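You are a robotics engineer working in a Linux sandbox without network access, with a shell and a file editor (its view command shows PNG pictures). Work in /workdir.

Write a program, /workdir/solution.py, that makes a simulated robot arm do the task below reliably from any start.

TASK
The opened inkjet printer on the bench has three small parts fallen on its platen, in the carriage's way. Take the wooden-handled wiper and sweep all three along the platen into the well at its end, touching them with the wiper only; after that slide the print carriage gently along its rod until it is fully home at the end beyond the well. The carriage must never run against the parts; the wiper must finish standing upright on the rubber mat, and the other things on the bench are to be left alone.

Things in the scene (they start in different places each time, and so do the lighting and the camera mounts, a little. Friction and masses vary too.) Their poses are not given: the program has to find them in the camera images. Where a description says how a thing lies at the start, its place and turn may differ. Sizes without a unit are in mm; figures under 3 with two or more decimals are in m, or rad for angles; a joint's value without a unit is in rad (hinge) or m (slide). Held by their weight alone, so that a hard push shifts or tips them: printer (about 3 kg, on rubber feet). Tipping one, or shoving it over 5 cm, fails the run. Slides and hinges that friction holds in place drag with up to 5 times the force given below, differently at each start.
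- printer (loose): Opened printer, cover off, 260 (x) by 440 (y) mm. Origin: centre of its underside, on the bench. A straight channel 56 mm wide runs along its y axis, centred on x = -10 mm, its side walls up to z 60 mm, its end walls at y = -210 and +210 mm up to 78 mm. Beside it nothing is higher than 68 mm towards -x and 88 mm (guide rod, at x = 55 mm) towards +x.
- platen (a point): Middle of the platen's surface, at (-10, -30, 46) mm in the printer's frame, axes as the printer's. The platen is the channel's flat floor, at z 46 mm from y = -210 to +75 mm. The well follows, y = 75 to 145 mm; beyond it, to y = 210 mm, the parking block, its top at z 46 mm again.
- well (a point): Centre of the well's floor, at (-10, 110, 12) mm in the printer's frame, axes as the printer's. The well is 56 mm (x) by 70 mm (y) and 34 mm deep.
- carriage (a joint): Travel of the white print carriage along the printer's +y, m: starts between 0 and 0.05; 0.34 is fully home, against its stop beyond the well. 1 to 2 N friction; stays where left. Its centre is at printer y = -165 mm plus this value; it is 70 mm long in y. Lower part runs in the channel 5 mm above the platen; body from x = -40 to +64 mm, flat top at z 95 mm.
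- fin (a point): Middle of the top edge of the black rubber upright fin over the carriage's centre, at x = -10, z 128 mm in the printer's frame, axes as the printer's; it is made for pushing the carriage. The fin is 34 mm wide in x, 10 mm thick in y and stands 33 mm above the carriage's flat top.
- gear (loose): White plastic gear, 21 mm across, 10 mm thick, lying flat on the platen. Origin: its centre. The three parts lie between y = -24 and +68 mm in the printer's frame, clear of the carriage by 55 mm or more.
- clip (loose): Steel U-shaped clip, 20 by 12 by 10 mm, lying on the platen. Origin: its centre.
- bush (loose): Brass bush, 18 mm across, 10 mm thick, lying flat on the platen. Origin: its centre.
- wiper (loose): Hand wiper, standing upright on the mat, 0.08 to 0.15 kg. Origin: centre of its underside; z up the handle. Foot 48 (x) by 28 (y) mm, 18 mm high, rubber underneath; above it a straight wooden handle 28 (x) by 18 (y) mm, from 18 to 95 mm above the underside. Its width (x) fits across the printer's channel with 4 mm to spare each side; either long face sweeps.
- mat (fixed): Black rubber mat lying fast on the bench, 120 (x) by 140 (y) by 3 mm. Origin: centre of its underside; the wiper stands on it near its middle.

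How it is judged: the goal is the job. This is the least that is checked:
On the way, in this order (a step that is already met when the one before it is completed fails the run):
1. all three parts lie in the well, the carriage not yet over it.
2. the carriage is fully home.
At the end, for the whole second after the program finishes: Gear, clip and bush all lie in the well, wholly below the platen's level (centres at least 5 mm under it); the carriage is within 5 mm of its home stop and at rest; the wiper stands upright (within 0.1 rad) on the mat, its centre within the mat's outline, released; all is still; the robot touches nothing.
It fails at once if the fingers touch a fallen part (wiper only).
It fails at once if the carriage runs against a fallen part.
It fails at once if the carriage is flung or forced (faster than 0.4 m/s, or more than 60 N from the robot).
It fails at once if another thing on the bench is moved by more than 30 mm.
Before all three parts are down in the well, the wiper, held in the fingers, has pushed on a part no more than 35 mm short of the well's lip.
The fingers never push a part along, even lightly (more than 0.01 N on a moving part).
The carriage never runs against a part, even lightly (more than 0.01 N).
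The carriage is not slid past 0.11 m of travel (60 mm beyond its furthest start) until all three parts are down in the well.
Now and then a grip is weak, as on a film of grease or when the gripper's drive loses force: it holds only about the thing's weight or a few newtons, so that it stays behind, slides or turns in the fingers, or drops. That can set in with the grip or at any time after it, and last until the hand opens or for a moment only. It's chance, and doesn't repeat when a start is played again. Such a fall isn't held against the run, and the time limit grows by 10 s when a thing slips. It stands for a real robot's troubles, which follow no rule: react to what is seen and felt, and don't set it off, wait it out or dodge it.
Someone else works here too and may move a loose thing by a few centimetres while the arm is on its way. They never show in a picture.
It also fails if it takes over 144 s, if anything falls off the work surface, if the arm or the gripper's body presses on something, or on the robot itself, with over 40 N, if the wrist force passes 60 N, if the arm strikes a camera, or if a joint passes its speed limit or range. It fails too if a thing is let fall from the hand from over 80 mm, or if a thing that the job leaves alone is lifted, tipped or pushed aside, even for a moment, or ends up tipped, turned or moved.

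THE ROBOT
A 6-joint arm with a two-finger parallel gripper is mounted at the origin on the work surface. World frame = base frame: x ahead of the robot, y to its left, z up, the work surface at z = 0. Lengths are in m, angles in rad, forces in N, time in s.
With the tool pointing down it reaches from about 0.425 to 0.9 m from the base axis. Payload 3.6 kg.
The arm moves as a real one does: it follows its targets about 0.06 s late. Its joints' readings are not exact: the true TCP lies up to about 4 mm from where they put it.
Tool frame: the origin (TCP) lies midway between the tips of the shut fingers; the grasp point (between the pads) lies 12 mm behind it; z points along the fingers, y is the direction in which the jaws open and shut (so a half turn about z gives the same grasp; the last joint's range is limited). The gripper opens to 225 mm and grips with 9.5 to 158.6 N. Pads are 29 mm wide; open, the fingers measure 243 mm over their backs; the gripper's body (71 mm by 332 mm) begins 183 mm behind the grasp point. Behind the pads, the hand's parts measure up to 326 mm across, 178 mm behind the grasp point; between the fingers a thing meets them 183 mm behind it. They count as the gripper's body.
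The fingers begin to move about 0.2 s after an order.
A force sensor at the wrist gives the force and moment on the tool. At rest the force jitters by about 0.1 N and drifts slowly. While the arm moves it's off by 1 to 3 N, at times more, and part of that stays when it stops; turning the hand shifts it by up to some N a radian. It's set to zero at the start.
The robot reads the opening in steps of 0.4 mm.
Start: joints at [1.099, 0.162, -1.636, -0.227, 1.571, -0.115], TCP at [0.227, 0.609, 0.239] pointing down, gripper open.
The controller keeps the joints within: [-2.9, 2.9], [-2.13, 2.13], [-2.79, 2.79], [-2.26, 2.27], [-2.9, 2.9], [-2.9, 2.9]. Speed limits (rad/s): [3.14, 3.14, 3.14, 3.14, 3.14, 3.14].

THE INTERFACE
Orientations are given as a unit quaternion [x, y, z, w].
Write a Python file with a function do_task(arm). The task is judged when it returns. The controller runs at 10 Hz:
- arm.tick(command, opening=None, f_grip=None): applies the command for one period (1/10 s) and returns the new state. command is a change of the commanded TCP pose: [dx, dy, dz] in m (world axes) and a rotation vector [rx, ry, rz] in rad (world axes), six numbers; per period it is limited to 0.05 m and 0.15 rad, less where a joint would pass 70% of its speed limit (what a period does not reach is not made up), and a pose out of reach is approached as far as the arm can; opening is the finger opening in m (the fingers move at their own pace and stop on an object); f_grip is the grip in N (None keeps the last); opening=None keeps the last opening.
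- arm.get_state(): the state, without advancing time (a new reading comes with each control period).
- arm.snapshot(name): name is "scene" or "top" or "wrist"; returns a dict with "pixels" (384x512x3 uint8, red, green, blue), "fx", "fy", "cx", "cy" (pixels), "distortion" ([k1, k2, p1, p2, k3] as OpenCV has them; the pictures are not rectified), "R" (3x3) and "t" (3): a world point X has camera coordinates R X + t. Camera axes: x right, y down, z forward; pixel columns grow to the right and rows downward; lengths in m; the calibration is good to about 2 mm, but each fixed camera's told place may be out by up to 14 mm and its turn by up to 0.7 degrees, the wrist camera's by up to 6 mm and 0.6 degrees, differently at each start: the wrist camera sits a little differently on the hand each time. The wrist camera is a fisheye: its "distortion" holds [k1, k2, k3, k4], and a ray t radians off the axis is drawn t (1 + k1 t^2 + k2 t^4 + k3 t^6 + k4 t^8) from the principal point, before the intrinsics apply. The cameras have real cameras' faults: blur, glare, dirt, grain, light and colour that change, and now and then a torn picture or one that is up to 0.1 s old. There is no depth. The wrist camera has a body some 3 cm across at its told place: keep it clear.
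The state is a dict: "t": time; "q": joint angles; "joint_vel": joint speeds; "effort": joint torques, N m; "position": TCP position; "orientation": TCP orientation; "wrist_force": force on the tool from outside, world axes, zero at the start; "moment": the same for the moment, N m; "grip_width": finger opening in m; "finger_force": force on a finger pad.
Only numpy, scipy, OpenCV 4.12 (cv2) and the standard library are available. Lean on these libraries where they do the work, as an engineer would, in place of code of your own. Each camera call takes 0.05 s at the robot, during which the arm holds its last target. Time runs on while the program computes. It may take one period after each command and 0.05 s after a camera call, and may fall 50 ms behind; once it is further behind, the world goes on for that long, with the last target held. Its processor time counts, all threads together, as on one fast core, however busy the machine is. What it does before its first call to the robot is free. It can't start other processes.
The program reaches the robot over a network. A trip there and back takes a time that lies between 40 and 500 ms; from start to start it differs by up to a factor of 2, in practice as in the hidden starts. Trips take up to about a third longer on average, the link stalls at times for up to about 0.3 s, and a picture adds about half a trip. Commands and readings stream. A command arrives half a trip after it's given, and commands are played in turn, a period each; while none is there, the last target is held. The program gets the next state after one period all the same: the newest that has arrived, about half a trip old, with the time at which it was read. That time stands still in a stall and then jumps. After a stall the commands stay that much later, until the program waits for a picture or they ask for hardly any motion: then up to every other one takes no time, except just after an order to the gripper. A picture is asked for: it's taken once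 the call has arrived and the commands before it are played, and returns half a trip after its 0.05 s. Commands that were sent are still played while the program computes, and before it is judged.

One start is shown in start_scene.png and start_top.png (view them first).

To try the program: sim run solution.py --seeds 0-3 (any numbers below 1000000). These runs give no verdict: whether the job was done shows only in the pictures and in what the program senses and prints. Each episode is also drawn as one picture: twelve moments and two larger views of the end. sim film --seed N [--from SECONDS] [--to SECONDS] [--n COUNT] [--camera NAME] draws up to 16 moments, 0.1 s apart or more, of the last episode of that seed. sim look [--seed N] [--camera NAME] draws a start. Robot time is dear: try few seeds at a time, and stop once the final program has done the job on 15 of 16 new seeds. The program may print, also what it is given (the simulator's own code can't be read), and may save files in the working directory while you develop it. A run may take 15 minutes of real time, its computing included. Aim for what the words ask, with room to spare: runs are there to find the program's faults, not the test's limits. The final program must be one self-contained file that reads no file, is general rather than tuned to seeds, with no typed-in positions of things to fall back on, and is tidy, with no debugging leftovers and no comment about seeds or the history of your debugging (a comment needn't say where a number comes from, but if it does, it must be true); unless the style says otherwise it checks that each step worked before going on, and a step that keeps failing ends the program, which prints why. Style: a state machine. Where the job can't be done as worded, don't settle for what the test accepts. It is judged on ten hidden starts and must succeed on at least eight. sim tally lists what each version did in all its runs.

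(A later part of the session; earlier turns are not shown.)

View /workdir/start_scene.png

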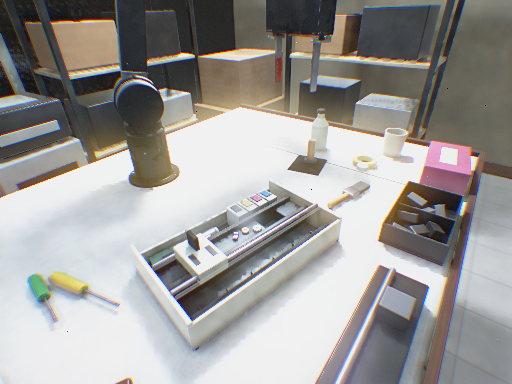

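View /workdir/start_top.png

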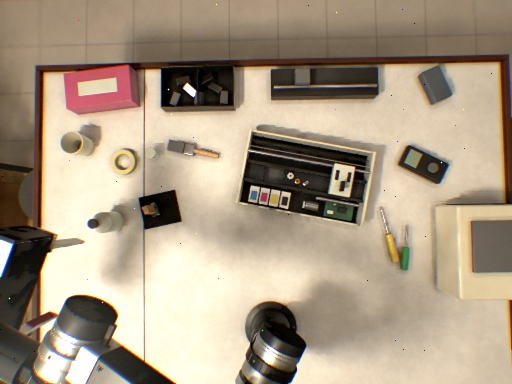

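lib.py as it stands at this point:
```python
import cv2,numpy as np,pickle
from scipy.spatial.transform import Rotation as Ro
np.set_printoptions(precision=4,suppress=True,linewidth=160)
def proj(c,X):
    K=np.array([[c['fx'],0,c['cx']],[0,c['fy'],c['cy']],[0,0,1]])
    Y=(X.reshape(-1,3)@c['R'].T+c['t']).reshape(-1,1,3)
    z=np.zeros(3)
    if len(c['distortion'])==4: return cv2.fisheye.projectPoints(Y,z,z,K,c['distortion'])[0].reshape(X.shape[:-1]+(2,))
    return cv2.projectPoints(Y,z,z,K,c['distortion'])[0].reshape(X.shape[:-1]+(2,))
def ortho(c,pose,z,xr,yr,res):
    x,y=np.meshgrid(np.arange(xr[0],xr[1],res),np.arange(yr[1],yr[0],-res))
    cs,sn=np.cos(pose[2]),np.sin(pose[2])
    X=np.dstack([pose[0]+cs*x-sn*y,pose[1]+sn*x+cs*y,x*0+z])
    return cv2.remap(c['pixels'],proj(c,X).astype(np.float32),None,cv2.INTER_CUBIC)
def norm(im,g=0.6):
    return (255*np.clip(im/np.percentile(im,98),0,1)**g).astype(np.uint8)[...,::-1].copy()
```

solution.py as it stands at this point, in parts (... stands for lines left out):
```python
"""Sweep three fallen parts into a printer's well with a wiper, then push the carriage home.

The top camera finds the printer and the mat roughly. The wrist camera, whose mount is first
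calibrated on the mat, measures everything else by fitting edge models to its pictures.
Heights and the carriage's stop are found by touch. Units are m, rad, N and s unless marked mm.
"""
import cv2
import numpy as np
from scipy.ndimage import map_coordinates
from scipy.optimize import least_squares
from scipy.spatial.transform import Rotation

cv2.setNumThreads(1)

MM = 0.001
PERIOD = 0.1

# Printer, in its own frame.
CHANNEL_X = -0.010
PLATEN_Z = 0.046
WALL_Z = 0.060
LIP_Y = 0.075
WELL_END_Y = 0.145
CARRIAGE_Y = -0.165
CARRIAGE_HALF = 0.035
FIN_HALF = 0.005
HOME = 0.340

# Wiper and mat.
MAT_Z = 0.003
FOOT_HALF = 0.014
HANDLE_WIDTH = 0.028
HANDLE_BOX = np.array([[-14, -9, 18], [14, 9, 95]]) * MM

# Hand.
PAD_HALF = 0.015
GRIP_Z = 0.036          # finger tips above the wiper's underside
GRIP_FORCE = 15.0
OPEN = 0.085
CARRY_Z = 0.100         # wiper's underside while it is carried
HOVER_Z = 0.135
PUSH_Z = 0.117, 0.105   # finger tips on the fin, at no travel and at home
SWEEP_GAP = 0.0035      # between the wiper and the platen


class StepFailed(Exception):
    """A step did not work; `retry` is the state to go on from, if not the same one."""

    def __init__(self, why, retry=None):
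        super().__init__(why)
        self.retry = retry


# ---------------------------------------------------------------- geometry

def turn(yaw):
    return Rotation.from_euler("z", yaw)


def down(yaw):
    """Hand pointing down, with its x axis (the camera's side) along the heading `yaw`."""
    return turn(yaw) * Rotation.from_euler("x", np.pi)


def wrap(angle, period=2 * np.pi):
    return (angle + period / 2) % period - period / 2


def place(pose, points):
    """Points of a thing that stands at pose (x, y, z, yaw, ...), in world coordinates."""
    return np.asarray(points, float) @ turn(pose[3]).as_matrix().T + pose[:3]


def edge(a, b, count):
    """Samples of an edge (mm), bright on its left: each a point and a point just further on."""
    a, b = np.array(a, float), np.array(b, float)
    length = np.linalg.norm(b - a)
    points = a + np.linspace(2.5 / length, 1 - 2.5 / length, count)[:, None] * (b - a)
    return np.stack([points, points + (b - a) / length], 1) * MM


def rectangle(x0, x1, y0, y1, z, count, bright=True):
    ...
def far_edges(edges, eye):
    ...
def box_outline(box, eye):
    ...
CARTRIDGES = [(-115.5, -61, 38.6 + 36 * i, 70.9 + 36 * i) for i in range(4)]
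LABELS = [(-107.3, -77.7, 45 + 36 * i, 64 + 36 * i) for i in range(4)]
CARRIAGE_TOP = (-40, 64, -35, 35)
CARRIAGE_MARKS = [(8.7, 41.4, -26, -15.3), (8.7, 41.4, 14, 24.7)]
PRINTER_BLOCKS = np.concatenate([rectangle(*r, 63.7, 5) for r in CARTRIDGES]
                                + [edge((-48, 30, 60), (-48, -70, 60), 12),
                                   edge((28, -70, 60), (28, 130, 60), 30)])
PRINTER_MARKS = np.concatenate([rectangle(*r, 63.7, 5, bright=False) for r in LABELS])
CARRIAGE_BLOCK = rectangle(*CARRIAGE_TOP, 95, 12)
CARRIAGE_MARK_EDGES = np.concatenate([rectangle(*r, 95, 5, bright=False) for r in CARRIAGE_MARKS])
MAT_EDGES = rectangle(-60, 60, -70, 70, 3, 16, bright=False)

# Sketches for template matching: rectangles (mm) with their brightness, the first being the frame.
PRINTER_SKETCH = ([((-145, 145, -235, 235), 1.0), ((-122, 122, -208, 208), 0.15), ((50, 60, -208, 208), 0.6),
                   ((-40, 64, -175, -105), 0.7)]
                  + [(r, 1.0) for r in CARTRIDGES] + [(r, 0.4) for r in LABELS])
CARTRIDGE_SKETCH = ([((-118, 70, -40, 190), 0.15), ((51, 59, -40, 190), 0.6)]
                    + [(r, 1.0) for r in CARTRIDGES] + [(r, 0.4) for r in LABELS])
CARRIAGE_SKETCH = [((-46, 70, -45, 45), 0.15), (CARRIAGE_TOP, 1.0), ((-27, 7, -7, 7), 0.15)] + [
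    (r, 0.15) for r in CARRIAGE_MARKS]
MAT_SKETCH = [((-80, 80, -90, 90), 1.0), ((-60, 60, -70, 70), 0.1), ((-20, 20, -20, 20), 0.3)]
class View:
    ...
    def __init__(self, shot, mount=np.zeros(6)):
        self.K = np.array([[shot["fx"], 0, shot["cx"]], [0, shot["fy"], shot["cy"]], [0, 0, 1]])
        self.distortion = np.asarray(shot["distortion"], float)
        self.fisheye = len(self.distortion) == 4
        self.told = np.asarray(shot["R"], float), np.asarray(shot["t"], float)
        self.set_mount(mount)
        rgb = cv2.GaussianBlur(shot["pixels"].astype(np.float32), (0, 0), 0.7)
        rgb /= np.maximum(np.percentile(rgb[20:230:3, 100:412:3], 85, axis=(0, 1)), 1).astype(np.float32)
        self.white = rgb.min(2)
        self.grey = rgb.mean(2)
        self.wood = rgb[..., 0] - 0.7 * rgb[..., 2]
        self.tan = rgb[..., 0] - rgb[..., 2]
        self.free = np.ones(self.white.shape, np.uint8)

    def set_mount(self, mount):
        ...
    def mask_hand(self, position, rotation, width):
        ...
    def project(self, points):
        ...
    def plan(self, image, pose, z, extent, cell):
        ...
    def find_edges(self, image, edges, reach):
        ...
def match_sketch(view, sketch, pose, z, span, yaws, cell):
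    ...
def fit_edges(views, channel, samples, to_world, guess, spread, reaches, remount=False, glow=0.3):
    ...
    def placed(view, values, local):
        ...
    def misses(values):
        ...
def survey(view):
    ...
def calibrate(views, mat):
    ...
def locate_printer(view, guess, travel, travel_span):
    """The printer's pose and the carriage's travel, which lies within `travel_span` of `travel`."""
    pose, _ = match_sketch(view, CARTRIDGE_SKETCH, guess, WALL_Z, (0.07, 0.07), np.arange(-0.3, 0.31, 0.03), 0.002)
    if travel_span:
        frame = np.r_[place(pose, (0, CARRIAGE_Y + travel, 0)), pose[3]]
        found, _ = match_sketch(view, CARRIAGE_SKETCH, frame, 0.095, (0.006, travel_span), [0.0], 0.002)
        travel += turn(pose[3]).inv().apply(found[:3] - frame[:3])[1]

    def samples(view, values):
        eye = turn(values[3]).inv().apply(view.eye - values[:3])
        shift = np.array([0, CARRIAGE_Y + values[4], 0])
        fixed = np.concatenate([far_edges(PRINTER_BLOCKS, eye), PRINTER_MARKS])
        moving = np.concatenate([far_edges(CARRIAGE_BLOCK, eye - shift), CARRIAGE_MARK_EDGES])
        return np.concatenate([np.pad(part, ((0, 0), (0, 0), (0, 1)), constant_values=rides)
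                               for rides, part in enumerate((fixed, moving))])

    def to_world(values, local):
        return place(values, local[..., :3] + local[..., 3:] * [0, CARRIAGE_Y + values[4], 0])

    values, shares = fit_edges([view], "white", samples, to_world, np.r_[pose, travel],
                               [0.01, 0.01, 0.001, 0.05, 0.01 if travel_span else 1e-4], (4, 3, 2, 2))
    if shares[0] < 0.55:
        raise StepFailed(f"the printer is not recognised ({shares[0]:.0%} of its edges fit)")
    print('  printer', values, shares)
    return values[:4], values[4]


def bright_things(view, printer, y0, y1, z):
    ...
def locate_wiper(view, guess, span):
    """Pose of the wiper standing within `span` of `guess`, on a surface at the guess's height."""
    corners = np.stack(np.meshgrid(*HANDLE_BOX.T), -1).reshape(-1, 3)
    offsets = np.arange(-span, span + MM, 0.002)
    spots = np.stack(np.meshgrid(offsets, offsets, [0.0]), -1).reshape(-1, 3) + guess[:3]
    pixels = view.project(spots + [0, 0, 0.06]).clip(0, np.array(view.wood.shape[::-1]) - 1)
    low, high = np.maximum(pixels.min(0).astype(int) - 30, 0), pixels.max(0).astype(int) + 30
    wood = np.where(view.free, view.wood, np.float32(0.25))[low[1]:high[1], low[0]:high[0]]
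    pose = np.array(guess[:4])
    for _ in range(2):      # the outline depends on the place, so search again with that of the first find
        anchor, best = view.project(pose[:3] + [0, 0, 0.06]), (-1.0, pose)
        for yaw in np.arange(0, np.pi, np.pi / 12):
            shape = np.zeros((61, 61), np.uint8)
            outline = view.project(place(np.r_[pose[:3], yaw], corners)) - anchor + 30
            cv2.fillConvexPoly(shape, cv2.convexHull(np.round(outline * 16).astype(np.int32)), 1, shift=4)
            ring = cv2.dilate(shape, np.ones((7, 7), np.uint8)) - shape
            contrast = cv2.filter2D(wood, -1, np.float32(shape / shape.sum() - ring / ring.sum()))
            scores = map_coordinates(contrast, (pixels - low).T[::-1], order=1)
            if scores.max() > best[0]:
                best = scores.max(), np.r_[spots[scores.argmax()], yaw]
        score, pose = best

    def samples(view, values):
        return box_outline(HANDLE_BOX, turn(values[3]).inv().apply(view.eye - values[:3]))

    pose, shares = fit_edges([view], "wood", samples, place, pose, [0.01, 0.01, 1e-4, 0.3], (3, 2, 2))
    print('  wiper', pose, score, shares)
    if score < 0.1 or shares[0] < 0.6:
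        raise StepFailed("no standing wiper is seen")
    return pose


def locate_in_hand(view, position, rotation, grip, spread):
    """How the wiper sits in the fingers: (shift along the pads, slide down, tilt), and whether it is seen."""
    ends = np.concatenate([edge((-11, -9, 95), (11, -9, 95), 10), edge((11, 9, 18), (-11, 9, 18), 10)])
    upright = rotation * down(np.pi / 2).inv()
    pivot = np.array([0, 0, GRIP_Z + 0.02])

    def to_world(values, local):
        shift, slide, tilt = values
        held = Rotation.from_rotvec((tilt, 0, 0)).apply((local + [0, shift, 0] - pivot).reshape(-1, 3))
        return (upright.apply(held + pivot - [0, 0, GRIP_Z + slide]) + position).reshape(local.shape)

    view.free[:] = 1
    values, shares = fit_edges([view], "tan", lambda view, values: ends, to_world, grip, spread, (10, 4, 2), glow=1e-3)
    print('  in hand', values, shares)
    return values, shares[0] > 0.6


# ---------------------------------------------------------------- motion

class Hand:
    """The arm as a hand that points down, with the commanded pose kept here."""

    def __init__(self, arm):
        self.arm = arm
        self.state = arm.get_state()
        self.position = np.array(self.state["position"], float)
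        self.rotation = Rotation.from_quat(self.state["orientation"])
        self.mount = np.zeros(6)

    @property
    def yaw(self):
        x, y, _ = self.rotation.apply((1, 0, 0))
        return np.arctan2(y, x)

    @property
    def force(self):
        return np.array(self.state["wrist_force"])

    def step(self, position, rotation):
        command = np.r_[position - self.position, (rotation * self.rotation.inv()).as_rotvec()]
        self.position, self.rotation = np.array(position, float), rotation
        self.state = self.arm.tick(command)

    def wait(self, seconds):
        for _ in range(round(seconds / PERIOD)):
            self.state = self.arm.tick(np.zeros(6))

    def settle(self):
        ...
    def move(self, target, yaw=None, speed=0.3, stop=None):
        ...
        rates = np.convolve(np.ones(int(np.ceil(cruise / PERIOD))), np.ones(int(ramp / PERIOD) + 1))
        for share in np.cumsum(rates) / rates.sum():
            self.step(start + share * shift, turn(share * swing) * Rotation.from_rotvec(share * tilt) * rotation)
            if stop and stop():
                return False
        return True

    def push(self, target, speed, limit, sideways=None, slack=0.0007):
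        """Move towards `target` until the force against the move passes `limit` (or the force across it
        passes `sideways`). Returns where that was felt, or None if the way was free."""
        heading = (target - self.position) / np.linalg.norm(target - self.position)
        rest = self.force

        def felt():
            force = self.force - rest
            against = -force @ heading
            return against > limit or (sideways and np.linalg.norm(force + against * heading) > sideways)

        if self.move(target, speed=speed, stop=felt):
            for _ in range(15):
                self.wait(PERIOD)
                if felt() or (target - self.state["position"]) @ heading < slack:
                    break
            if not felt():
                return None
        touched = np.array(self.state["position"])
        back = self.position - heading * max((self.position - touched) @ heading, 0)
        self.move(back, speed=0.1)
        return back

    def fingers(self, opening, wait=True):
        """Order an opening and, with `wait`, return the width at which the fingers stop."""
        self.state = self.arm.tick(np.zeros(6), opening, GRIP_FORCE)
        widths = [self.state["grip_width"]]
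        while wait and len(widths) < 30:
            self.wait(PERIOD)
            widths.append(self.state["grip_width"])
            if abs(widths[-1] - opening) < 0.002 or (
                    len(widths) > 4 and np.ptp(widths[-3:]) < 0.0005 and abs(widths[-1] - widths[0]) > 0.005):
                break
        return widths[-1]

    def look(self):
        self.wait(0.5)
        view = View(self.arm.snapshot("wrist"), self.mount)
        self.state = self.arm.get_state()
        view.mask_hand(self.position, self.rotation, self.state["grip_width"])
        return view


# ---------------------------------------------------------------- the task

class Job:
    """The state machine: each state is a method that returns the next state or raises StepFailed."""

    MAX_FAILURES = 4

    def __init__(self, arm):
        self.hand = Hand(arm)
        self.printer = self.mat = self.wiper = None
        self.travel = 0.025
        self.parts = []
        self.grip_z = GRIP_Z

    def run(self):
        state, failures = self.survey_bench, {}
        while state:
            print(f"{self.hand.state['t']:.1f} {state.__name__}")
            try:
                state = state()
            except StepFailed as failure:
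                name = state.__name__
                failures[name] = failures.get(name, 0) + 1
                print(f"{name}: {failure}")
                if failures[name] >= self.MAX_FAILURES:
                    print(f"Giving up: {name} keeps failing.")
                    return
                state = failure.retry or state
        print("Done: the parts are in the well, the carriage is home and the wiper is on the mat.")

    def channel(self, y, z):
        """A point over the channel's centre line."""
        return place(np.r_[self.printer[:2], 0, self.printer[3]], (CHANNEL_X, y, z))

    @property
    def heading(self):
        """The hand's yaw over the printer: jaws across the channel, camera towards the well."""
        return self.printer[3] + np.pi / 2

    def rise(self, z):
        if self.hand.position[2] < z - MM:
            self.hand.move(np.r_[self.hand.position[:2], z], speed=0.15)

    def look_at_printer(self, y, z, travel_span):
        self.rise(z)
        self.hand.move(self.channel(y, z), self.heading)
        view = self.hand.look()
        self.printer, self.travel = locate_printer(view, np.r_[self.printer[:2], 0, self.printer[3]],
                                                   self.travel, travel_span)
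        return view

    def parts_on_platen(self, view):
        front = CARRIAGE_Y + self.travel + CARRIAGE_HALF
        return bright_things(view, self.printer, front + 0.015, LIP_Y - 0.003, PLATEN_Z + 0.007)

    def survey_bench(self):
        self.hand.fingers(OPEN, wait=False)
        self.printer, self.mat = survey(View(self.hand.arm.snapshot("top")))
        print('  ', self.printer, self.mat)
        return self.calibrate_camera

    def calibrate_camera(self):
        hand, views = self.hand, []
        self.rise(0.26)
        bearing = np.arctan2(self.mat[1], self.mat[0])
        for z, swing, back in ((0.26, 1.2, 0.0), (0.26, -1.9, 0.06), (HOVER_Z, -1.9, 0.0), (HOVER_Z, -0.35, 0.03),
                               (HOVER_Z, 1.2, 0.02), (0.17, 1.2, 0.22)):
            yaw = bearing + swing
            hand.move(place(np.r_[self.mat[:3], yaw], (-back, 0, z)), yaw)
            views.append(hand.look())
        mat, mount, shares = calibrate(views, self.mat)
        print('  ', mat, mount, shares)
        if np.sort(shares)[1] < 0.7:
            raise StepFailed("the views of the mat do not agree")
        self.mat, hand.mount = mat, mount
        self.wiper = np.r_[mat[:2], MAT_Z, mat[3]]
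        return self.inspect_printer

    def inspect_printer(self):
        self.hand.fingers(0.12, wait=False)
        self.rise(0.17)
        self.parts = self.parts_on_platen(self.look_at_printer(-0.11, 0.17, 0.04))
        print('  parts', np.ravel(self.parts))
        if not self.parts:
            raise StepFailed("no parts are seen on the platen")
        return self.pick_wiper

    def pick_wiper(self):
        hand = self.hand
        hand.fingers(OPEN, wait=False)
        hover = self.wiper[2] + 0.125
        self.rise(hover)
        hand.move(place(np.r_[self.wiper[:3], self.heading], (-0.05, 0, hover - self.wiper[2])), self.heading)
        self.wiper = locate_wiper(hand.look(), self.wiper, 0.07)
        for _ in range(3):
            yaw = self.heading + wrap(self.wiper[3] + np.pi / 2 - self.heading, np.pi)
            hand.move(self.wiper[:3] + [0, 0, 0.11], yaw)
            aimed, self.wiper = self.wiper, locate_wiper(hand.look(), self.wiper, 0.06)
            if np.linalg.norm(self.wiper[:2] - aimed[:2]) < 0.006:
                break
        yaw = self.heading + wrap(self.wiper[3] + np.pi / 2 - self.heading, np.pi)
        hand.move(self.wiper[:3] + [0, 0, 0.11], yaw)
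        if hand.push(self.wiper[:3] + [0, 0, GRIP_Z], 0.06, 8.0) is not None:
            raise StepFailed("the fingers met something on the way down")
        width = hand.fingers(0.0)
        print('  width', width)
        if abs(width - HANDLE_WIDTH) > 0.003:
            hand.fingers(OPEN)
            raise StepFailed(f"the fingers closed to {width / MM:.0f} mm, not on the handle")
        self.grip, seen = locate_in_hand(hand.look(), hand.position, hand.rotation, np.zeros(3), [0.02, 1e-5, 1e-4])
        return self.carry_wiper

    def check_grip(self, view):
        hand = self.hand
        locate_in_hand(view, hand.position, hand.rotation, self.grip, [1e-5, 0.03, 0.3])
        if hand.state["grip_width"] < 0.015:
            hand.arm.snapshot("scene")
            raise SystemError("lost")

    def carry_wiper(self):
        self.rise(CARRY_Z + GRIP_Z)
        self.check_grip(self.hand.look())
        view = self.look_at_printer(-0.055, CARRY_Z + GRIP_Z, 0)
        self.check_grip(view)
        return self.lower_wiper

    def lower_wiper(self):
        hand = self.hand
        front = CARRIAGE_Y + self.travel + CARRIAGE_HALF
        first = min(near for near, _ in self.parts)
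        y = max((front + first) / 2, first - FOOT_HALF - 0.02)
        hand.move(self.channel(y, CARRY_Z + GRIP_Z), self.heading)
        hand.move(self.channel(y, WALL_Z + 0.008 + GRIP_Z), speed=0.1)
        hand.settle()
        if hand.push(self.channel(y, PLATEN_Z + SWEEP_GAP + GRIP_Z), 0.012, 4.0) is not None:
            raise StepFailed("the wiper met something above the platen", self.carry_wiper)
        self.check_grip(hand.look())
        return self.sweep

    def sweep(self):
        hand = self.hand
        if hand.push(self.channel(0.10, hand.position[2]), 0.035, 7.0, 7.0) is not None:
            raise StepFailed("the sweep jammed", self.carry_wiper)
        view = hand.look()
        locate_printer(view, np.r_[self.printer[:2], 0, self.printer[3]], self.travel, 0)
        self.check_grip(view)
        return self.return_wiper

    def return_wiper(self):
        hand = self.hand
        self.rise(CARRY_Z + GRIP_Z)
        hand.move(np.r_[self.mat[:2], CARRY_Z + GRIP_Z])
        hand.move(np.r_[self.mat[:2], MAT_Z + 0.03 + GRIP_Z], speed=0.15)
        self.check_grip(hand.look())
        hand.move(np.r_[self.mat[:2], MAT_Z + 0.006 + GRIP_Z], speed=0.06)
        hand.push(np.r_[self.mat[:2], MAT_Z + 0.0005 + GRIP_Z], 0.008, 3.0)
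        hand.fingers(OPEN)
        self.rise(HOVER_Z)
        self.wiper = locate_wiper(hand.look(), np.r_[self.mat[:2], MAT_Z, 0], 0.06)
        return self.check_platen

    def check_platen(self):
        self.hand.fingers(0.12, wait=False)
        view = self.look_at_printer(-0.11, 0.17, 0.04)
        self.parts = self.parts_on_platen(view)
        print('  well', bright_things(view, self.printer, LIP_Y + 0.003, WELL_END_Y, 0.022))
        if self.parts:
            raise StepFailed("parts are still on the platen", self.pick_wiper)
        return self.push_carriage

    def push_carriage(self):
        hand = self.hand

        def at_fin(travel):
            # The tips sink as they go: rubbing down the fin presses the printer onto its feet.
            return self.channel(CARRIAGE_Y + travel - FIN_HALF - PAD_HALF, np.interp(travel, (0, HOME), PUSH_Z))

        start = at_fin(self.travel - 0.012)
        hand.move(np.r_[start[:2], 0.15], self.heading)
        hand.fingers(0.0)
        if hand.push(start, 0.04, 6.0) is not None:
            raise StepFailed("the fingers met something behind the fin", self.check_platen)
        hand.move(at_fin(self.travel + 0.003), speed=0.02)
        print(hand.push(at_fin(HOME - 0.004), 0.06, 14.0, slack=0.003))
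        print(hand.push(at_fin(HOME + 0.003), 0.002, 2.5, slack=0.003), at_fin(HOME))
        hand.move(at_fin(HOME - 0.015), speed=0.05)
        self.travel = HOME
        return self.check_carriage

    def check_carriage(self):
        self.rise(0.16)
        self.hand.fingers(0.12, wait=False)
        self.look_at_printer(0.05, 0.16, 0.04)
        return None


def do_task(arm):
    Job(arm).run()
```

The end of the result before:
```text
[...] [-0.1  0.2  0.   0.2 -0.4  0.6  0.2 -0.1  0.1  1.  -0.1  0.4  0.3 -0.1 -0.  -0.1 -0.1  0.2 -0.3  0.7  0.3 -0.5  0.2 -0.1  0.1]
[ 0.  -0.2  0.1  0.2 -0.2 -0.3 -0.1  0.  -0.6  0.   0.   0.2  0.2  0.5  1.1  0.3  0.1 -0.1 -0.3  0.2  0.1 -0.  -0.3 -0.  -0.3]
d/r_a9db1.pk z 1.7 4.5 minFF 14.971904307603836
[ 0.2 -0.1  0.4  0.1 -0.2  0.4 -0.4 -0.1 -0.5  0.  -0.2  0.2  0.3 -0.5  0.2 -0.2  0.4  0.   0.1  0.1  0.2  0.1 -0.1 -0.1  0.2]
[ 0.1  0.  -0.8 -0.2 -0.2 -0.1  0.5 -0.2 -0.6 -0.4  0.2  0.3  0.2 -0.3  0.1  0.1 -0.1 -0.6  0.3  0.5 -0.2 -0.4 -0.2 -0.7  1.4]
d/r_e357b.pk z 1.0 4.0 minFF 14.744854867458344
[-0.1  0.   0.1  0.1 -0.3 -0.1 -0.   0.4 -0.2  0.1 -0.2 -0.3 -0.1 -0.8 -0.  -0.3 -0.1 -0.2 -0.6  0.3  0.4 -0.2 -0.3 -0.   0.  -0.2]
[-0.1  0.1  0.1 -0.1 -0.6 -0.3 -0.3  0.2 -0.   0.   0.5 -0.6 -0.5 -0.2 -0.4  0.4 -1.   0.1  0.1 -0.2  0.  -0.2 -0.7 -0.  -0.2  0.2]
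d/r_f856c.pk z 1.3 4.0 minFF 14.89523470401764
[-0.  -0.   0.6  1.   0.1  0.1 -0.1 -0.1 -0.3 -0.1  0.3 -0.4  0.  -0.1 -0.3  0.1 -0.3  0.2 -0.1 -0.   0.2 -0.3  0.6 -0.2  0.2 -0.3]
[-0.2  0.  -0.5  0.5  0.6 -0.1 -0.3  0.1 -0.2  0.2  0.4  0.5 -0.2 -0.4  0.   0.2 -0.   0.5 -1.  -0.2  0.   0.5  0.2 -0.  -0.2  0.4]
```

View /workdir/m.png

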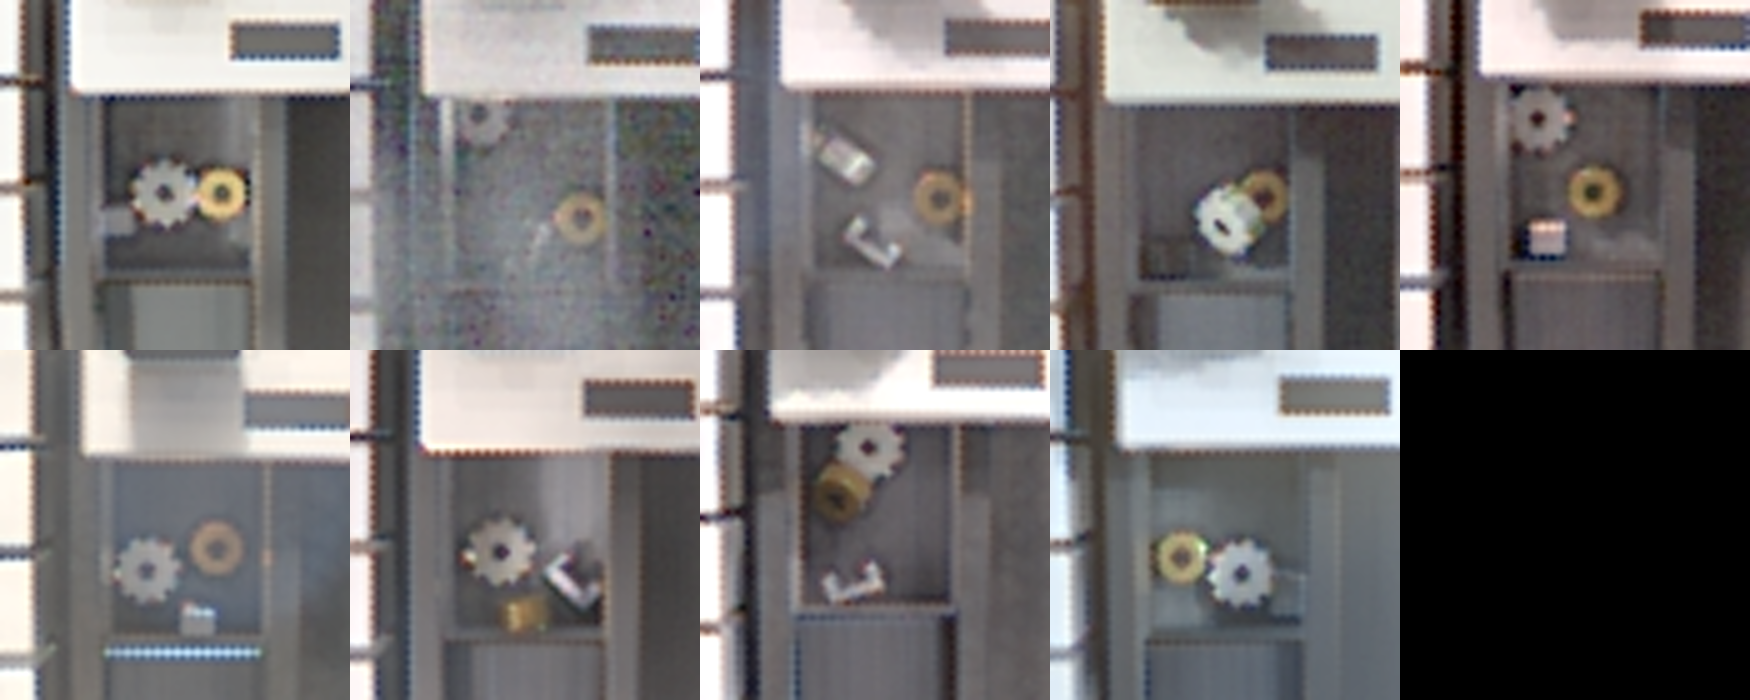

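```bash
cd /workdir; cp solution.py v1.py; python3 - <<'E'
s=open('solution.py').read()
s=s.replace("""Heights and the carriage's stop are found by touch. Units are m, rad, N and s unless marked mm.""",
"""Moves near things are slow and watch the wrist force. Units are m, rad, N and s unless marked mm.""")
a=s.index("# Printer, in its own frame.");b=s.index("# ---------------------------------------------------------------- geometry")
s=s[:a]+'''# Printer, in its own frame.
PRINTER_HALF = 0.130, 0.220
CHANNEL_X = -0.010
PLATEN_Z = 0.046
WALL_Z = 0.060
PARTS_FROM_Y = -0.024
LIP_Y = 0.075
WELL_END_Y = 0.145
WELL_Z = 0.012
CARRIAGE_Y = -0.165
CARRIAGE_HALF = 0.035
CARRIAGE_Z = 0.095
FIN_HALF = 0.005
HOME = 0.340

# Wiper and mat.
MAT_HALF = 0.060, 0.070
MAT_Z = 0.003
FOOT_HALF = 0.014
HANDLE_WIDTH = 0.028
HANDLE_BOX = np.array([[-14, -9, 18], [14, 9, 95]]) * MM

# How the hand works.
PAD_HALF = 0.015
GRIP_FORCE = 15.0
GRIP_Z = 0.036          # finger tips above the wiper's underside
PIVOT_Z = 0.056         # the height on the wiper about which it turns in a weak grip
CARRY_Z = 0.100         # wiper's underside while it is carried
HOVER_Z = 0.135         # finger tips passing over the standing wiper
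LOOK_Z = 0.170          # finger tips passing over the printer
PUSH_Z = 0.117, 0.105   # finger tips on the fin, at no travel and at home
SWEEP_GAP = 0.0045      # between the wiper and the platen
SWEEP_END_Y = LIP_Y - 0.005     # wiper's centre: its face is past the lip, its weight still over the platen
WIDE, OPEN, NARROW = 0.120, 0.085, 0.064


class StepFailed(Exception):
    """A step did not work; `retry` is the state to go on from, if not the same one."""

    def __init__(self, why, retry=None):
        super().__init__(why)
        self.retry = retry


'''+s[b:]
s=s.replace('''def edge(a, b, count):''','''def unplace(pose, point):
    """A world point in the frame of a thing that stands at `pose`."""
    return turn(pose[3]).inv().apply(point - pose[:3])


def in_hand(grip, points):
    """Points of the held wiper relative to the finger tips, in the axes it would have upright.

    `grip` is its shift along the pads, its slide down between them, and its tilt.
    """
    shift, slide, tilt = grip
    tilted = Rotation.from_rotvec((tilt, 0, 0)).apply(np.reshape(points, (-1, 3)) + [0, shift, -PIVOT_Z - slide])
    return (tilted + [0, 0, PIVOT_Z - GRIP_Z]).reshape(np.shape(points))


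def edge(a, b, count):''')
s=s.replace("MAT_EDGES = rectangle(-60, 60, -70, 70, 3, 16, bright=False)\n","MAT_EDGES = rectangle(-60, 60, -70, 70, 3, 16, bright=False)\nHANDLE_ENDS = np.concatenate([edge((-11, -9, 95), (11, -9, 95), 10), edge((11, 9, 18), (-11, 9, 18), 10)])\n")
s=s.replace("""        self.white = rgb.min(2)
        self.grey = rgb.mean(2)
        self.wood = rgb[..., 0] - 0.7 * rgb[..., 2]
        self.tan = rgb[..., 0] - rgb[..., 2]
""","""        red, blue = rgb[..., 0], rgb[..., 2]
        self.white = rgb.min(2)                                 # dark for anything black or coloured
        self.grey = rgb.mean(2)
        self.wood = red - 0.7 * blue                            # the handle outshines both mat and bench
        self.tan = np.maximum(red - blue, 0) / (red + 0.3)      # the handle, lit or shaded, against any grey
""")
s=s.replace("turn(pose[3]).inv().apply(found[:3] - frame[:3])[1]","unplace(frame, found[:3])[1]")
s=s.replace("turn(values[3]).inv().apply(view.eye - values[:3])","unplace(values, view.eye)").replace("frame, 0.095, (0.006","frame, CARRIAGE_Z, (0.006")
s=s.replace("    print('  printer', values, shares)\n    return values[:4], values[4]","""    if travel_span:
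        marks = place(values, CARRIAGE_MARK_EDGES + [0, CARRIAGE_Y + values[4], 0])
        if view.find_edges(view.white, marks, 1.5)[2].mean() < 0.5:
            raise StepFailed("the carriage is not recognised")
    return np.r_[values[:2], 0.0, values[3]], values[4]""")
s=s.replace("    print('  wiper', pose, score, shares)\n","").replace("if score < 0.1 or","if score < 0.06 or")
a=s.index("def locate_in_hand");b=s.index("# ---------------------------------------------------------------- motion")
s=s[:a]+'''def locate_in_hand(view, position, yaw, grip, spread):
    """How the wiper sits in the fingers (see in_hand), from the handle's two ends; None if not seen."""
    def to_world(values, local):
        return place(np.r_[position, yaw - np.pi / 2], in_hand(values, local))

    for reaches in ((3, 2), (30, 8, 3)):
        values, shares = fit_edges([view], "tan", lambda *_: HANDLE_ENDS, to_world, grip, spread, reaches, glow=0.01)
        if shares[0] > 0.6:
            return values
    return None


'''+s[b:]
a=s.index("    def push(self");b=s.index("    def fingers(")
s=s[:a]+'''    def push(self, target, speed, felt, slack=0.001):
        """Move towards `target` until felt(the changes of force so far) says stop; True if the way was free.

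        The readings come late, so after a stop the target is drawn back to where the force was felt.
        """
        heading = (target - self.position) / max(np.linalg.norm(target - self.position), 1e-9)
        rest, forces = np.mean(self.forces, 0), []

        def stop():
            forces.append(self.forces[-1] - rest)
            return felt(np.array(forces))

        if self.move(target, speed=speed, stop=stop):
            for _ in range(15):
                self.wait(PERIOD)
                if stop():
                    break
                if (target - self.state["position"]) @ heading < slack:
                    return True
            else:
                return True
        self.move(self.position - heading * max((self.position - self.state["position"]) @ heading, 0), speed=0.1)
        return False

'''+s[b:]
s=s.replace('''    @property
    def force(self):
        return np.array(self.state["wrist_force"])

''','''    def tick(self, command, opening=None):
        self.state = self.arm.tick(command, opening, None if opening is None else GRIP_FORCE)
        self.forces.append(np.array(self.state["wrist_force"]))

''')
s=s.replace("self.state = self.arm.tick(command)\n","self.tick(command)\n").replace("self.state = self.arm.tick(np.zeros(6))\n","self.tick(np.zeros(6))\n").replace("self.state = self.arm.tick(np.zeros(6), opening, GRIP_FORCE)","self.tick(np.zeros(6), opening)")
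s=s.replace("        self.mount = np.zeros(6)\n","        self.mount = np.zeros(6)\n        self.forces = deque([np.zeros(3)], maxlen=3)\n").replace("import cv2\n","from collections import Counter, deque\n\nimport cv2\n",1)
s=s.replace('''class Hand:
''','''def resists(direction, limit):
    """A test for Hand.push: the force against a move in `direction` has grown by `limit`."""
    return lambda forces: -forces[-1] @ direction > limit


DOWN = np.array([0.0, 0.0, -1.0])


class Hand:
''')
s=s.replace('''    def look(self):
        self.wait(0.5)''','''    def look(self):
        """A wrist picture, taken once the arm has come to rest."""
        self.wait(0.5)''')
s=s.replace('''        view.mask_hand(self.position, self.rotation, self.state["grip_width"])
''','''        view.mask_hand(self.position, self.rotation, self.state["grip_width"])
''')
a=s.index("class Job:")
s=s[:a]+'''class Job:
    """The state machine: each state is a method that returns the next state or raises StepFailed."""

    MAX_FAILURES = 4

    def __init__(self, arm):
        self.hand = Hand(arm)
        self.printer = self.mat = self.wiper = None     # poses: x, y, z, yaw
        self.travel = 0.025         # of the carriage; to begin with, the middle of its starting range
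        self.first_part_y = PARTS_FROM_Y
        self.grip = np.zeros(3)     # see in_hand
        self.stand = None           # the nearest place where the held wiper can be stood
        self.swept = False

    def run(self):
        state, failures = self.survey_bench, Counter()
        while state:
            name = state.__name__
            print(f"{self.hand.state['t']:5.1f} s  {name}")
            try:
                state = state()
            except StepFailed as failure:
                failures[name] += 1
                print(f"         {failure}")
                if failures[name] >= self.MAX_FAILURES:
                    print(f"Giving up: {name} keeps failing ({failure}).")
                    return
                state = failure.retry or state
        print("Done: the parts are in the well, the carriage is home and the wiper stands on the mat.")

    # ---- shared by the states

    def channel(self, y, z):
        """A point over the channel's centre line."""
        return place(self.printer, (CHANNEL_X, y, z))

    @property
    def heading(self):
        """The hand's yaw over the printer: jaws across the channel, camera towards the well."""
        return self.printer[3] + np.pi / 2

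    @property
    def along(self):
        """The channel's direction, towards the well."""
        return turn(self.printer[3]).apply((0, 1, 0))

    @property
    def carriage_front(self):
        return CARRIAGE_Y + self.travel + CARRIAGE_HALF

    @property
    def entry_y(self):
        """Where the wiper goes down: behind the parts, but no nearer to the carriage than to them."""
        return max(self.first_part_y - FOOT_HALF - 0.013, (self.carriage_front + self.first_part_y) / 2)

    def floor_under(self, point):
        """Height of the surface on which a wiper at `point` would stand."""
        x, y, _ = unplace(self.printer, point[:3])
        if abs(x) < PRINTER_HALF[0] and abs(y) < PRINTER_HALF[1]:
            return WELL_Z if LIP_Y + 0.005 < y < WELL_END_Y else PLATEN_Z
        return MAT_Z if np.all(abs(unplace(self.mat, point[:3])[:2]) < MAT_HALF) else 0.0

    def tips_for(self, foot, yaw):
        """Where the finger tips must be, with the hand at `yaw`, for the wiper's underside to be at `foot`."""
        return foot - turn(yaw - np.pi / 2).apply(in_hand(self.grip, np.zeros(3)))

    def rise(self, z):
        if self.hand.position[2] < z - MM:
            self.hand.move(np.r_[self.hand.position[:2], z], speed=0.12)

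    def look_at_printer(self, y):
        """Measure the printer and its carriage with the hand empty, the fingers over the channel at y."""
        self.hand.fingers(WIDE, wait=False)
        self.rise(LOOK_Z)
        self.hand.move(self.channel(y, LOOK_Z), self.heading)
        view = self.hand.look()
        self.printer, self.travel = locate_printer(view, self.printer, self.travel, 0.04)
        return view

    def parts_on_platen(self, view, from_y):
        parts = bright_things(view, self.printer, from_y, LIP_Y - 0.003, PLATEN_Z + 0.007)
        self.first_part_y = min([PARTS_FROM_Y] + [near for near, _ in parts])
        return parts

    def empty(self):
        return self.hand.state["grip_width"] < HANDLE_WIDTH / 2

    def require_wiper(self):
        if self.empty():
            self.wiper[:3] = self.hand.state["position"]
            self.wiper[2] = self.floor_under(self.wiper)
            raise StepFailed("the wiper is no longer in the fingers", self.find_wiper)

    def check_grip(self):
        """Look, and make sure the wiper still sits in the fingers as it was taken. Returns the view."""
        hand = self.hand
        for _ in range(2):      # a second picture confirms bad news
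            view = hand.look()
            self.require_wiper()
            grip = locate_in_hand(view, hand.position, hand.yaw, self.grip, [1e-5, 0.03, 0.3])
            if (grip is not None and abs(grip[1]) < 0.008 and abs(grip[2]) < 0.07
                    and hand.state["finger_force"] > GRIP_FORCE / 2):
                return view
        if grip is not None:
            self.grip = grip
        raise StepFailed(f"the grip is not sound (slid {self.grip[1] / MM:.0f} mm, tilted {self.grip[2]:.2f} rad, "
                         f"{hand.state['finger_force']:.0f} N)", self.stand_wiper)

    def carry(self, foot, yaw):
        """Take the wiper at carrying height to above `foot`."""
        target = self.tips_for(np.r_[foot[:2], CARRY_Z], yaw)
        self.rise(target[2])
        self.hand.move(target, yaw, speed=0.22, stop=self.empty)
        self.require_wiper()

    # ---- the states

    def survey_bench(self):
        self.hand.fingers(OPEN, wait=False)
        self.printer, self.mat = survey(View(self.hand.arm.snapshot("top")))
        return self.calibrate_camera

    def calibrate_camera(self):
        """View the fixed mat with the hand turned about, at two heights and from one side."""
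        hand, views, high = self.hand, [], 0.26
        self.rise(high)
        bearing = np.arctan2(self.mat[1], self.mat[0])
        for z, swing, back in ((high, 1.2, 0.0), (high, -1.9, 0.06), (HOVER_Z, -1.9, 0.0), (HOVER_Z, -0.35, 0.03),
                               (HOVER_Z, 1.2, 0.02), (LOOK_Z, 1.2, 0.22)):
            yaw = bearing + swing
            hand.move(place(np.r_[self.mat[:3], yaw], (-back, 0, z)), yaw)
            views.append(hand.look())
        mat, mount, shares = calibrate(views, self.mat)
        if np.sort(shares)[1] < 0.7:
            raise StepFailed("the views of the mat do not agree", self.survey_bench)
        self.mat, hand.mount = mat, mount
        self.wiper = np.r_[mat[:2], MAT_Z, mat[3]]
        return self.inspect_printer

    def inspect_printer(self):
        self.parts_on_platen(self.look_at_printer(-0.11), self.carriage_front + 0.015)
        return self.find_wiper

    def find_wiper(self):
        """Find the standing wiper and hover over it until it is seen to be between the fingers."""
        hand = self.hand
        hand.fingers(OPEN, wait=False)
        height = max(self.wiper[2] + HOVER_Z, HOVER_Z if self.wiper[2] <= MAT_Z else LOOK_Z)
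        self.rise(height)
        hand.move(place(np.r_[self.wiper[:2], 0, self.heading], (-0.05, 0, height)), self.heading)
        self.wiper = locate_wiper(hand.look(), self.wiper, 0.08)
        for _ in range(3):
            self.wiper[2] = self.floor_under(self.wiper)
            self.hover_over_wiper()
            aimed, self.wiper = self.wiper, locate_wiper(hand.look(), self.wiper, 0.06)
            if np.linalg.norm(self.wiper[:2] - aimed[:2]) < 0.006:
                return self.grip_wiper
        raise StepFailed("the wiper is not seen twice in one place")

    def hover_over_wiper(self):
        target = self.wiper[:3] + [0, 0, HANDLE_BOX[1, 2] + 0.015]
        self.rise(target[2])
        self.hand.move(target, self.heading + wrap(self.wiper[3] + np.pi / 2 - self.heading, np.pi))

    def grip_wiper(self):
        hand, floor = self.hand, self.wiper[2]
        hand.fingers(NARROW if floor > MAT_Z else OPEN, wait=False)
        self.hover_over_wiper()
        slide = WALL_Z + 0.008 - GRIP_Z - floor if floor == WELL_Z else 0.0     # fingers stay out of the well
        if not hand.push(self.wiper[:3] + [0, 0, GRIP_Z + slide], 0.05, resists(DOWN, 8.0)):
            raise StepFailed("the fingers met something on the way down", self.find_wiper)
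        width = hand.fingers(0.0)
        grip = locate_in_hand(hand.look(), hand.position, hand.yaw, [0, slide, 0], [0.02, 1e-5, 1e-4])
        if abs(width - HANDLE_WIDTH) > 0.003 or grip is None or abs(grip[0]) > 0.007:
            hand.fingers(NARROW)
            raise StepFailed(f"the fingers, {width / MM:.0f} mm apart, are not squarely on the handle", self.find_wiper)
        self.grip = grip
        self.stand = self.wiper[:3].copy() if floor != WELL_Z else np.r_[self.mat[:2], MAT_Z]
        return self.lift_wiper

    def lift_wiper(self):
        self.rise(CARRY_Z + GRIP_Z + self.grip[1])
        self.check_grip()
        return self.carry_to_mat if self.swept else self.carry_to_printer

    def carry_to_printer(self):
        """Bring the wiper over the channel and look again, in case anything was moved meanwhile."""
        for _ in range(3):
            self.stand = self.channel(self.entry_y, PLATEN_Z)
            self.carry(self.stand, self.heading)
            view = self.check_grip()
            self.printer, _ = locate_printer(view, self.printer, self.travel, 0)
            ahead = unplace(self.printer, self.hand.position)[1] + 0.012
            self.parts_on_platen(view, np.clip(ahead, self.carriage_front + 0.015, 0.03))
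            if np.linalg.norm(self.channel(self.entry_y, PLATEN_Z) - self.stand) < 0.006:
                return self.lower_wiper
        raise StepFailed("the printer is not seen twice in one place")

    def lower_wiper(self):
        hand = self.hand
        if self.first_part_y - self.carriage_front < 2 * FOOT_HALF + 0.008:
            raise StepFailed("there is no room for the wiper between the carriage and the parts", self.carry_to_printer)
        self.stand = self.channel(self.entry_y, PLATEN_Z)
        self.carry(self.stand, self.heading)
        hand.move(self.tips_for(np.r_[self.stand[:2], WALL_Z + 0.008], self.heading), speed=0.1)
        hand.settle()
        if not hand.push(self.tips_for(self.stand + [0, 0, SWEEP_GAP], self.heading), 0.012, resists(DOWN, 4.0)):
            if hand.position[2] - GRIP_Z > PLATEN_Z + 0.008:
                raise StepFailed("the wiper met something above the platen", self.lift_wiper)
            raise StepFailed("the wiper hangs lower than it was taken", self.stand_wiper)
        self.check_grip()
        return self.sweep

    def sweep(self):
        """One stroke towards the well, cut short if the wiper jams or seems to rest on the platen."""
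        hand = self.hand
        lean = self.along + DOWN

        def felt(forces):
            return np.linalg.norm(forces[-1]) > 7.0 or (len(forces) > 4 and -forces[-4:].mean(0) @ lean > 1.2)

        def wiper_y():
            return unplace(self.printer, hand.position)[1] + self.grip[0]

        start = wiper_y()
        goal = min(start + 0.065, SWEEP_END_Y)
        hand.wait(0.3)
        rest = np.mean(hand.forces, 0)
        free = hand.push(self.tips_for(self.channel(goal, PLATEN_Z + SWEEP_GAP), self.heading), 0.035, felt)
        jammed = not free and np.linalg.norm(np.array(hand.forces) - rest, axis=1).max() > 7.0
        if jammed or wiper_y() > SWEEP_END_Y - 0.002:
            self.swept = not jammed
            back = max(wiper_y() - 0.015, self.entry_y)
            hand.move(self.tips_for(self.channel(back, PLATEN_Z + SWEEP_GAP), self.heading), speed=0.04)
        self.stand = self.channel(wiper_y(), PLATEN_Z)
        self.check_grip()
        if self.swept:
            return self.lift_wiper
        if jammed:
            raise StepFailed("the sweep jammed", self.lift_wiper)
        if wiper_y() < start + 0.003:
            raise StepFailed("the wiper drags", self.stand_wiper)
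        return self.sweep

    def carry_to_mat(self):
        self.stand = np.r_[self.mat[:2], MAT_Z]
        self.carry(self.stand, self.heading)
        self.check_grip()
        return self.stand_wiper

    def stand_wiper(self):
        """Set the wiper down at the nearest safe place and let go: to be gripped afresh, or for good."""
        hand = self.hand
        target = self.tips_for(self.stand + [0, 0, 0.002], hand.yaw)
        if np.linalg.norm(target[:2] - hand.position[:2]) > 0.04:
            self.carry(self.stand, hand.yaw)
        hand.move(np.r_[target[:2], hand.position[2]], speed=0.05)
        slow_from = target[2] + (0.018 if self.stand[2] > MAT_Z else 0.008)
        if hand.position[2] > slow_from:
            hand.move(np.r_[target[:2], slow_from], speed=0.1)
        hand.settle()
        self.require_wiper()
        if hand.position[2] > target[2]:
            hand.push(target, 0.01, resists(DOWN, 3.0))
        hand.fingers(NARROW)
        self.wiper = np.r_[self.stand, hand.yaw - np.pi / 2]
        return self.check_wiper if self.swept and self.stand[2] == MAT_Z else self.find_wiper

    def check_wiper(self):
        self.rise(HOVER_Z)
        self.hand.fingers(OPEN, wait=False)
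        self.wiper = locate_wiper(self.hand.look(), self.wiper, 0.06)
        if np.any(abs(unplace(self.mat, self.wiper[:3])[:2]) > np.array(MAT_HALF) - 0.02):
            raise StepFailed("the wiper does not stand well on the mat", self.find_wiper)
        return self.check_platen

    def check_platen(self):
        view = self.look_at_printer(-0.11)
        if self.parts_on_platen(view, self.carriage_front + 0.015):
            self.swept = False
            raise StepFailed("something still lies on the platen", self.find_wiper)
        return self.push_carriage

    def push_carriage(self):
        """Push the fin with the shut fingers, creeping the last few mm until the stop is felt."""
        hand = self.hand

        def at_fin(travel):
            # The tips sink as they go: rubbing down the fin presses the printer onto its feet.
            return self.channel(CARRIAGE_Y + travel - FIN_HALF - PAD_HALF, np.interp(travel, (0, HOME), PUSH_Z))

        start = at_fin(self.travel - 0.012)
        hand.fingers(0.0, wait=False)
        hand.move(np.r_[start[:2], 0.15], self.heading)
        hand.fingers(0.0)
        if not hand.push(start, 0.04, resists(DOWN, 6.0)):
            raise StepFailed("the fingers met something behind the fin", self.check_carriage)
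        hand.move(at_fin(self.travel - 0.004), speed=0.02)
        if self.travel > HOME - 0.004 or hand.push(at_fin(HOME - 0.004), 0.06, resists(self.along, 16.0), slack=0.003):
            hand.wait(0.3)
            hand.push(at_fin(HOME + 0.003), 0.002, resists(self.along, 2.5), slack=0.003)
        self.travel = unplace(self.printer, hand.position)[1] - CARRIAGE_Y + FIN_HALF + PAD_HALF
        hand.move(hand.position - 0.015 * self.along, speed=0.05)
        self.rise(LOOK_Z)
        return self.check_carriage

    def check_carriage(self):
        self.look_at_printer(np.clip(CARRIAGE_Y + self.travel - 0.08, -0.11, 0.05))
        if self.travel < HOME - 0.002:
            raise StepFailed(f"the carriage is {(HOME - self.travel) / MM:.0f} mm short of home", self.push_carriage)
        print(f"         carriage seen at {self.travel / MM:.1f} mm")
        return None


def do_task(arm):
    Job(arm).run()
'''
open('solution.py','w').write(s)
E
cat > t2.py <<'E'
from lib import *; import solution as S, glob
def view(c):
    v=S.View(c,c['mount']);v.mask_hand(c['pos'],Ro.from_quat(c['quat']),c['state']['grip_width']);return v
def yaw(c): x=Ro.from_quat(c['quat']).apply((1,0,0));return np.arctan2(x[1],x[0])
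if __name__=='__main__':
  np.set_printoptions(precision=0)
  for f in sorted(glob.glob('d/r_*.pk')):
    D,T=pickle.load(open(f,'rb'));g=None;o=[];w=[]
    for c in D:
        if c['name']=='wrist' and abs(c['state']['grip_width']-.028)<.003:
            a=(view(c),c['pos'],yaw(c))
            if g is None: g=S.locate_in_hand(*a,np.zeros(3),[.02,1e-5,1e-4])
            else:
                r=S.locate_in_hand(*a,g,[1e-5,.03,.3]);o.append(None if r is None else r[1:]*1000)
                r=S.locate_in_hand(*a,g+[0,.015,.2],[1e-5,.03,.3]);w.append(None if r is None else r[1:]*1000)
    print(f,g*1000,*o[:7],'|',*w[:7])
E
python3 t2.py
```

```text
d/r_0854d.pk [-1. -0.  0.] [  5. -24.] [  4. -26.] [-3. 31.] [ 1. -4.] [ 0. 12.] | [  5. -23.] [  4. -26.] [-3. 32.] [ 15. 284.] [ 0. 12.]
d/r_23c07.pk [ 0. -0.  0.] [  4. -21.] [ 1. -1.] [ 3. -6.] [ 2. -9.] [1. 9.] | [  4. -21.] [ 1. -1.] [ 3. -6.] [ 2. -9.] [ 1. 10.]
d/r_55abe.pk [ 0.  0. -0.] [  4. -22.] [-2.  4.] [-1.  3.] [ 0. -4.] [0. 1.] | [ 13. 129.] [-2.  3.] [-1.  4.] [ 10. 161.] [  9. 156.]
d/r_6f757.pk [ 1. -0.  0.] [ 1. 19.] [ 2. -8.] [ 4. -4.] [3. 4.] [ 1. 17.] | [ 10. 183.] [ 2. -8.] [ 4. -3.] [3. 5.] [-8. 97.]
d/r_707e3.pk [ 1. -0.  0.] [0. 8.] [-4. 40.] [-4. 15.] [-4. 30.] | [0. 9.] [-4. 41.] [  9. 206.] [  8. 219.]
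d/r_7c1d9.pk [-1. -0.  0.] [  4. -23.] [ 2. -5.] [-1. 19.] [-1. 14.] [-2. 21.] | [  4. -23.] [ 2. -4.] None [  8. 180.] [-2. 23.]
d/r_a9db1.pk [ 2.  0. -0.] [ -2. -29.] [  0. -36.] [ -1. -33.] [  0. -39.] | [ 7. 83.] [ 21. 750.] [ -1. -32.] [  0. -38.]
d/r_d2b09.pk [-0. -0.  0.] [  4. -13.] [ 0. 10.] [ 2. 19.] [3. 5.] [-1.  7.] [ 4. 51.] [ 6. 39.] | [  4. -13.] [ 0. 11.] None [-13. 196.] [-2. 10.] [ 11. 208.] [ 13. 199.]
d/r_e357b.pk [-0. -0.  0.] [  4. -14.] [  2. -13.] [-1. 10.] [ 2. -5.] [-0. -0.] | [  4. -14.] None [-1. 10.] [ 2. -4.] [  3. -22.]
d/r_f856c.pk [-0. -0.  0.] [  4. -13.] [  3. -21.] [  2. -23.] [  0. -18.] [ 1. 15.] | [  4. -13.] [  3. -21.] [  2. -22.] [  0. -18.] [ 1. 14.]
```

```bash
cd /workdir; python3 - <<'E'
s=open('solution.py').read()
a=s.index("    for reaches in ((3, 2), (30, 8, 3)):");b=s.index("# ---------------------------------------------------------------- motion")
s=s[:a]+'''    def refine(guess):
        values, shares = fit_edges([view], "tan", lambda *_: HANDLE_ENDS, to_world, guess, spread, (3, 2), glow=0.01)
        return values if shares[0] > 0.6 else None

    def ends(values):
        return view.project(to_world(values, np.array([[0, 9, 18], [0, -9, 95]]) * MM))

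    near = refine(grip)
    if near is not None:
        return near
    # It has moved a long way: take the stretch of rows between the fingers that holds the most wood.
    column, top = round(ends(grip)[:, 0].mean()), 150
    profile = view.tan[top:255, column - 5:column + 6].mean(1)
    total = np.r_[0, np.cumsum(profile - 0.5 * np.percentile(profile, 88))]
    rows = np.add(np.unravel_index(np.triu(total - total[:, None]).argmax(), (len(total),) * 2), top - 0.5)
    steps = least_squares(lambda s: np.r_[ends(grip + s * spread)[:, 1] - rows, 0.3 * s], np.zeros(3)).x
    return refine(grip + steps * spread)


'''+s[b:]
s=s.replace("[0, slide, 0], [0.02, 1e-5, 1e-4])","np.array([0, slide, 0]), [0.02, 1e-5, 1e-4])")
open('solution.py','w').write(s)
E
python3 t2.py
```

```text
d/r_0854d.pk [-1. -0.  0.] [  5. -24.] [  4. -26.] [-3. 31.] [ 1. -4.] [ 0. 12.] | [  5. -23.] [  4. -28.] [-3. 32.] [ 15. 284.] [ 0. 12.]
d/r_23c07.pk [ 0. -0.  0.] [  4. -21.] [ 1. -1.] [ 3. -6.] [ 2. -9.] [1. 9.] | [  4. -19.] [ 1. -1.] [ 3. -5.] [ 2. -8.] [ 1. 10.]
d/r_55abe.pk [ 0.  0. -0.] [  4. -22.] [-2.  4.] [-1.  3.] [ 0. -4.] [0. 1.] | [ 13. 129.] [-2.  4.] [-1.  4.] [ 10. 161.] [  9. 156.]
d/r_6f757.pk [ 1. -0.  0.] [ 1. 19.] [ 2. -8.] [ 4. -4.] [3. 4.] [ 1. 17.] | [ 10. 183.] [ 2. -8.] [ 4. -3.] [3. 5.] [-8. 98.]
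d/r_707e3.pk [ 1. -0.  0.] [0. 8.] [-4. 40.] [-4. 15.] [-4. 30.] | [0. 8.] [-4. 40.] [  9. 206.] [  8. 219.]
d/r_7c1d9.pk [-1. -0.  0.] [  4. -23.] [ 2. -5.] [-1. 19.] [-1. 14.] [-2. 21.] | [  4. -23.] [ 2. -4.] [-1. 19.] [  8. 180.] [-2. 20.]
d/r_a9db1.pk [ 2.  0. -0.] [ -2. -29.] [  0. -36.] [ -1. -33.] [  0. -39.] | [ -2. -29.] [  0. -36.] [ -1. -34.] [  0. -38.]
d/r_d2b09.pk [-0. -0.  0.] [  4. -13.] [ 0. 10.] [ 2. 19.] [3. 5.] [-1.  7.] [ 4. 51.] [ 6. 39.] | [  4. -14.] [ 0. 10.] None [3. 4.] [-8. 69.] [ 11. 208.] [ 13. 199.]
d/r_e357b.pk [-0. -0.  0.] [  4. -14.] [  2. -13.] [-1. 10.] [ 2. -5.] [-0. -0.] | [  4. -14.] [  2. -13.] [-1. 10.] [ 2. -6.] [  3. -22.]
d/r_f856c.pk [-0. -0.  0.] [  4. -13.] [  3. -21.] [  2. -23.] [  0. -18.] [ 1. 15.] | [  5. -12.] [  3. -21.] [  2. -22.] [  1. -17.] [ 1. 16.]
```

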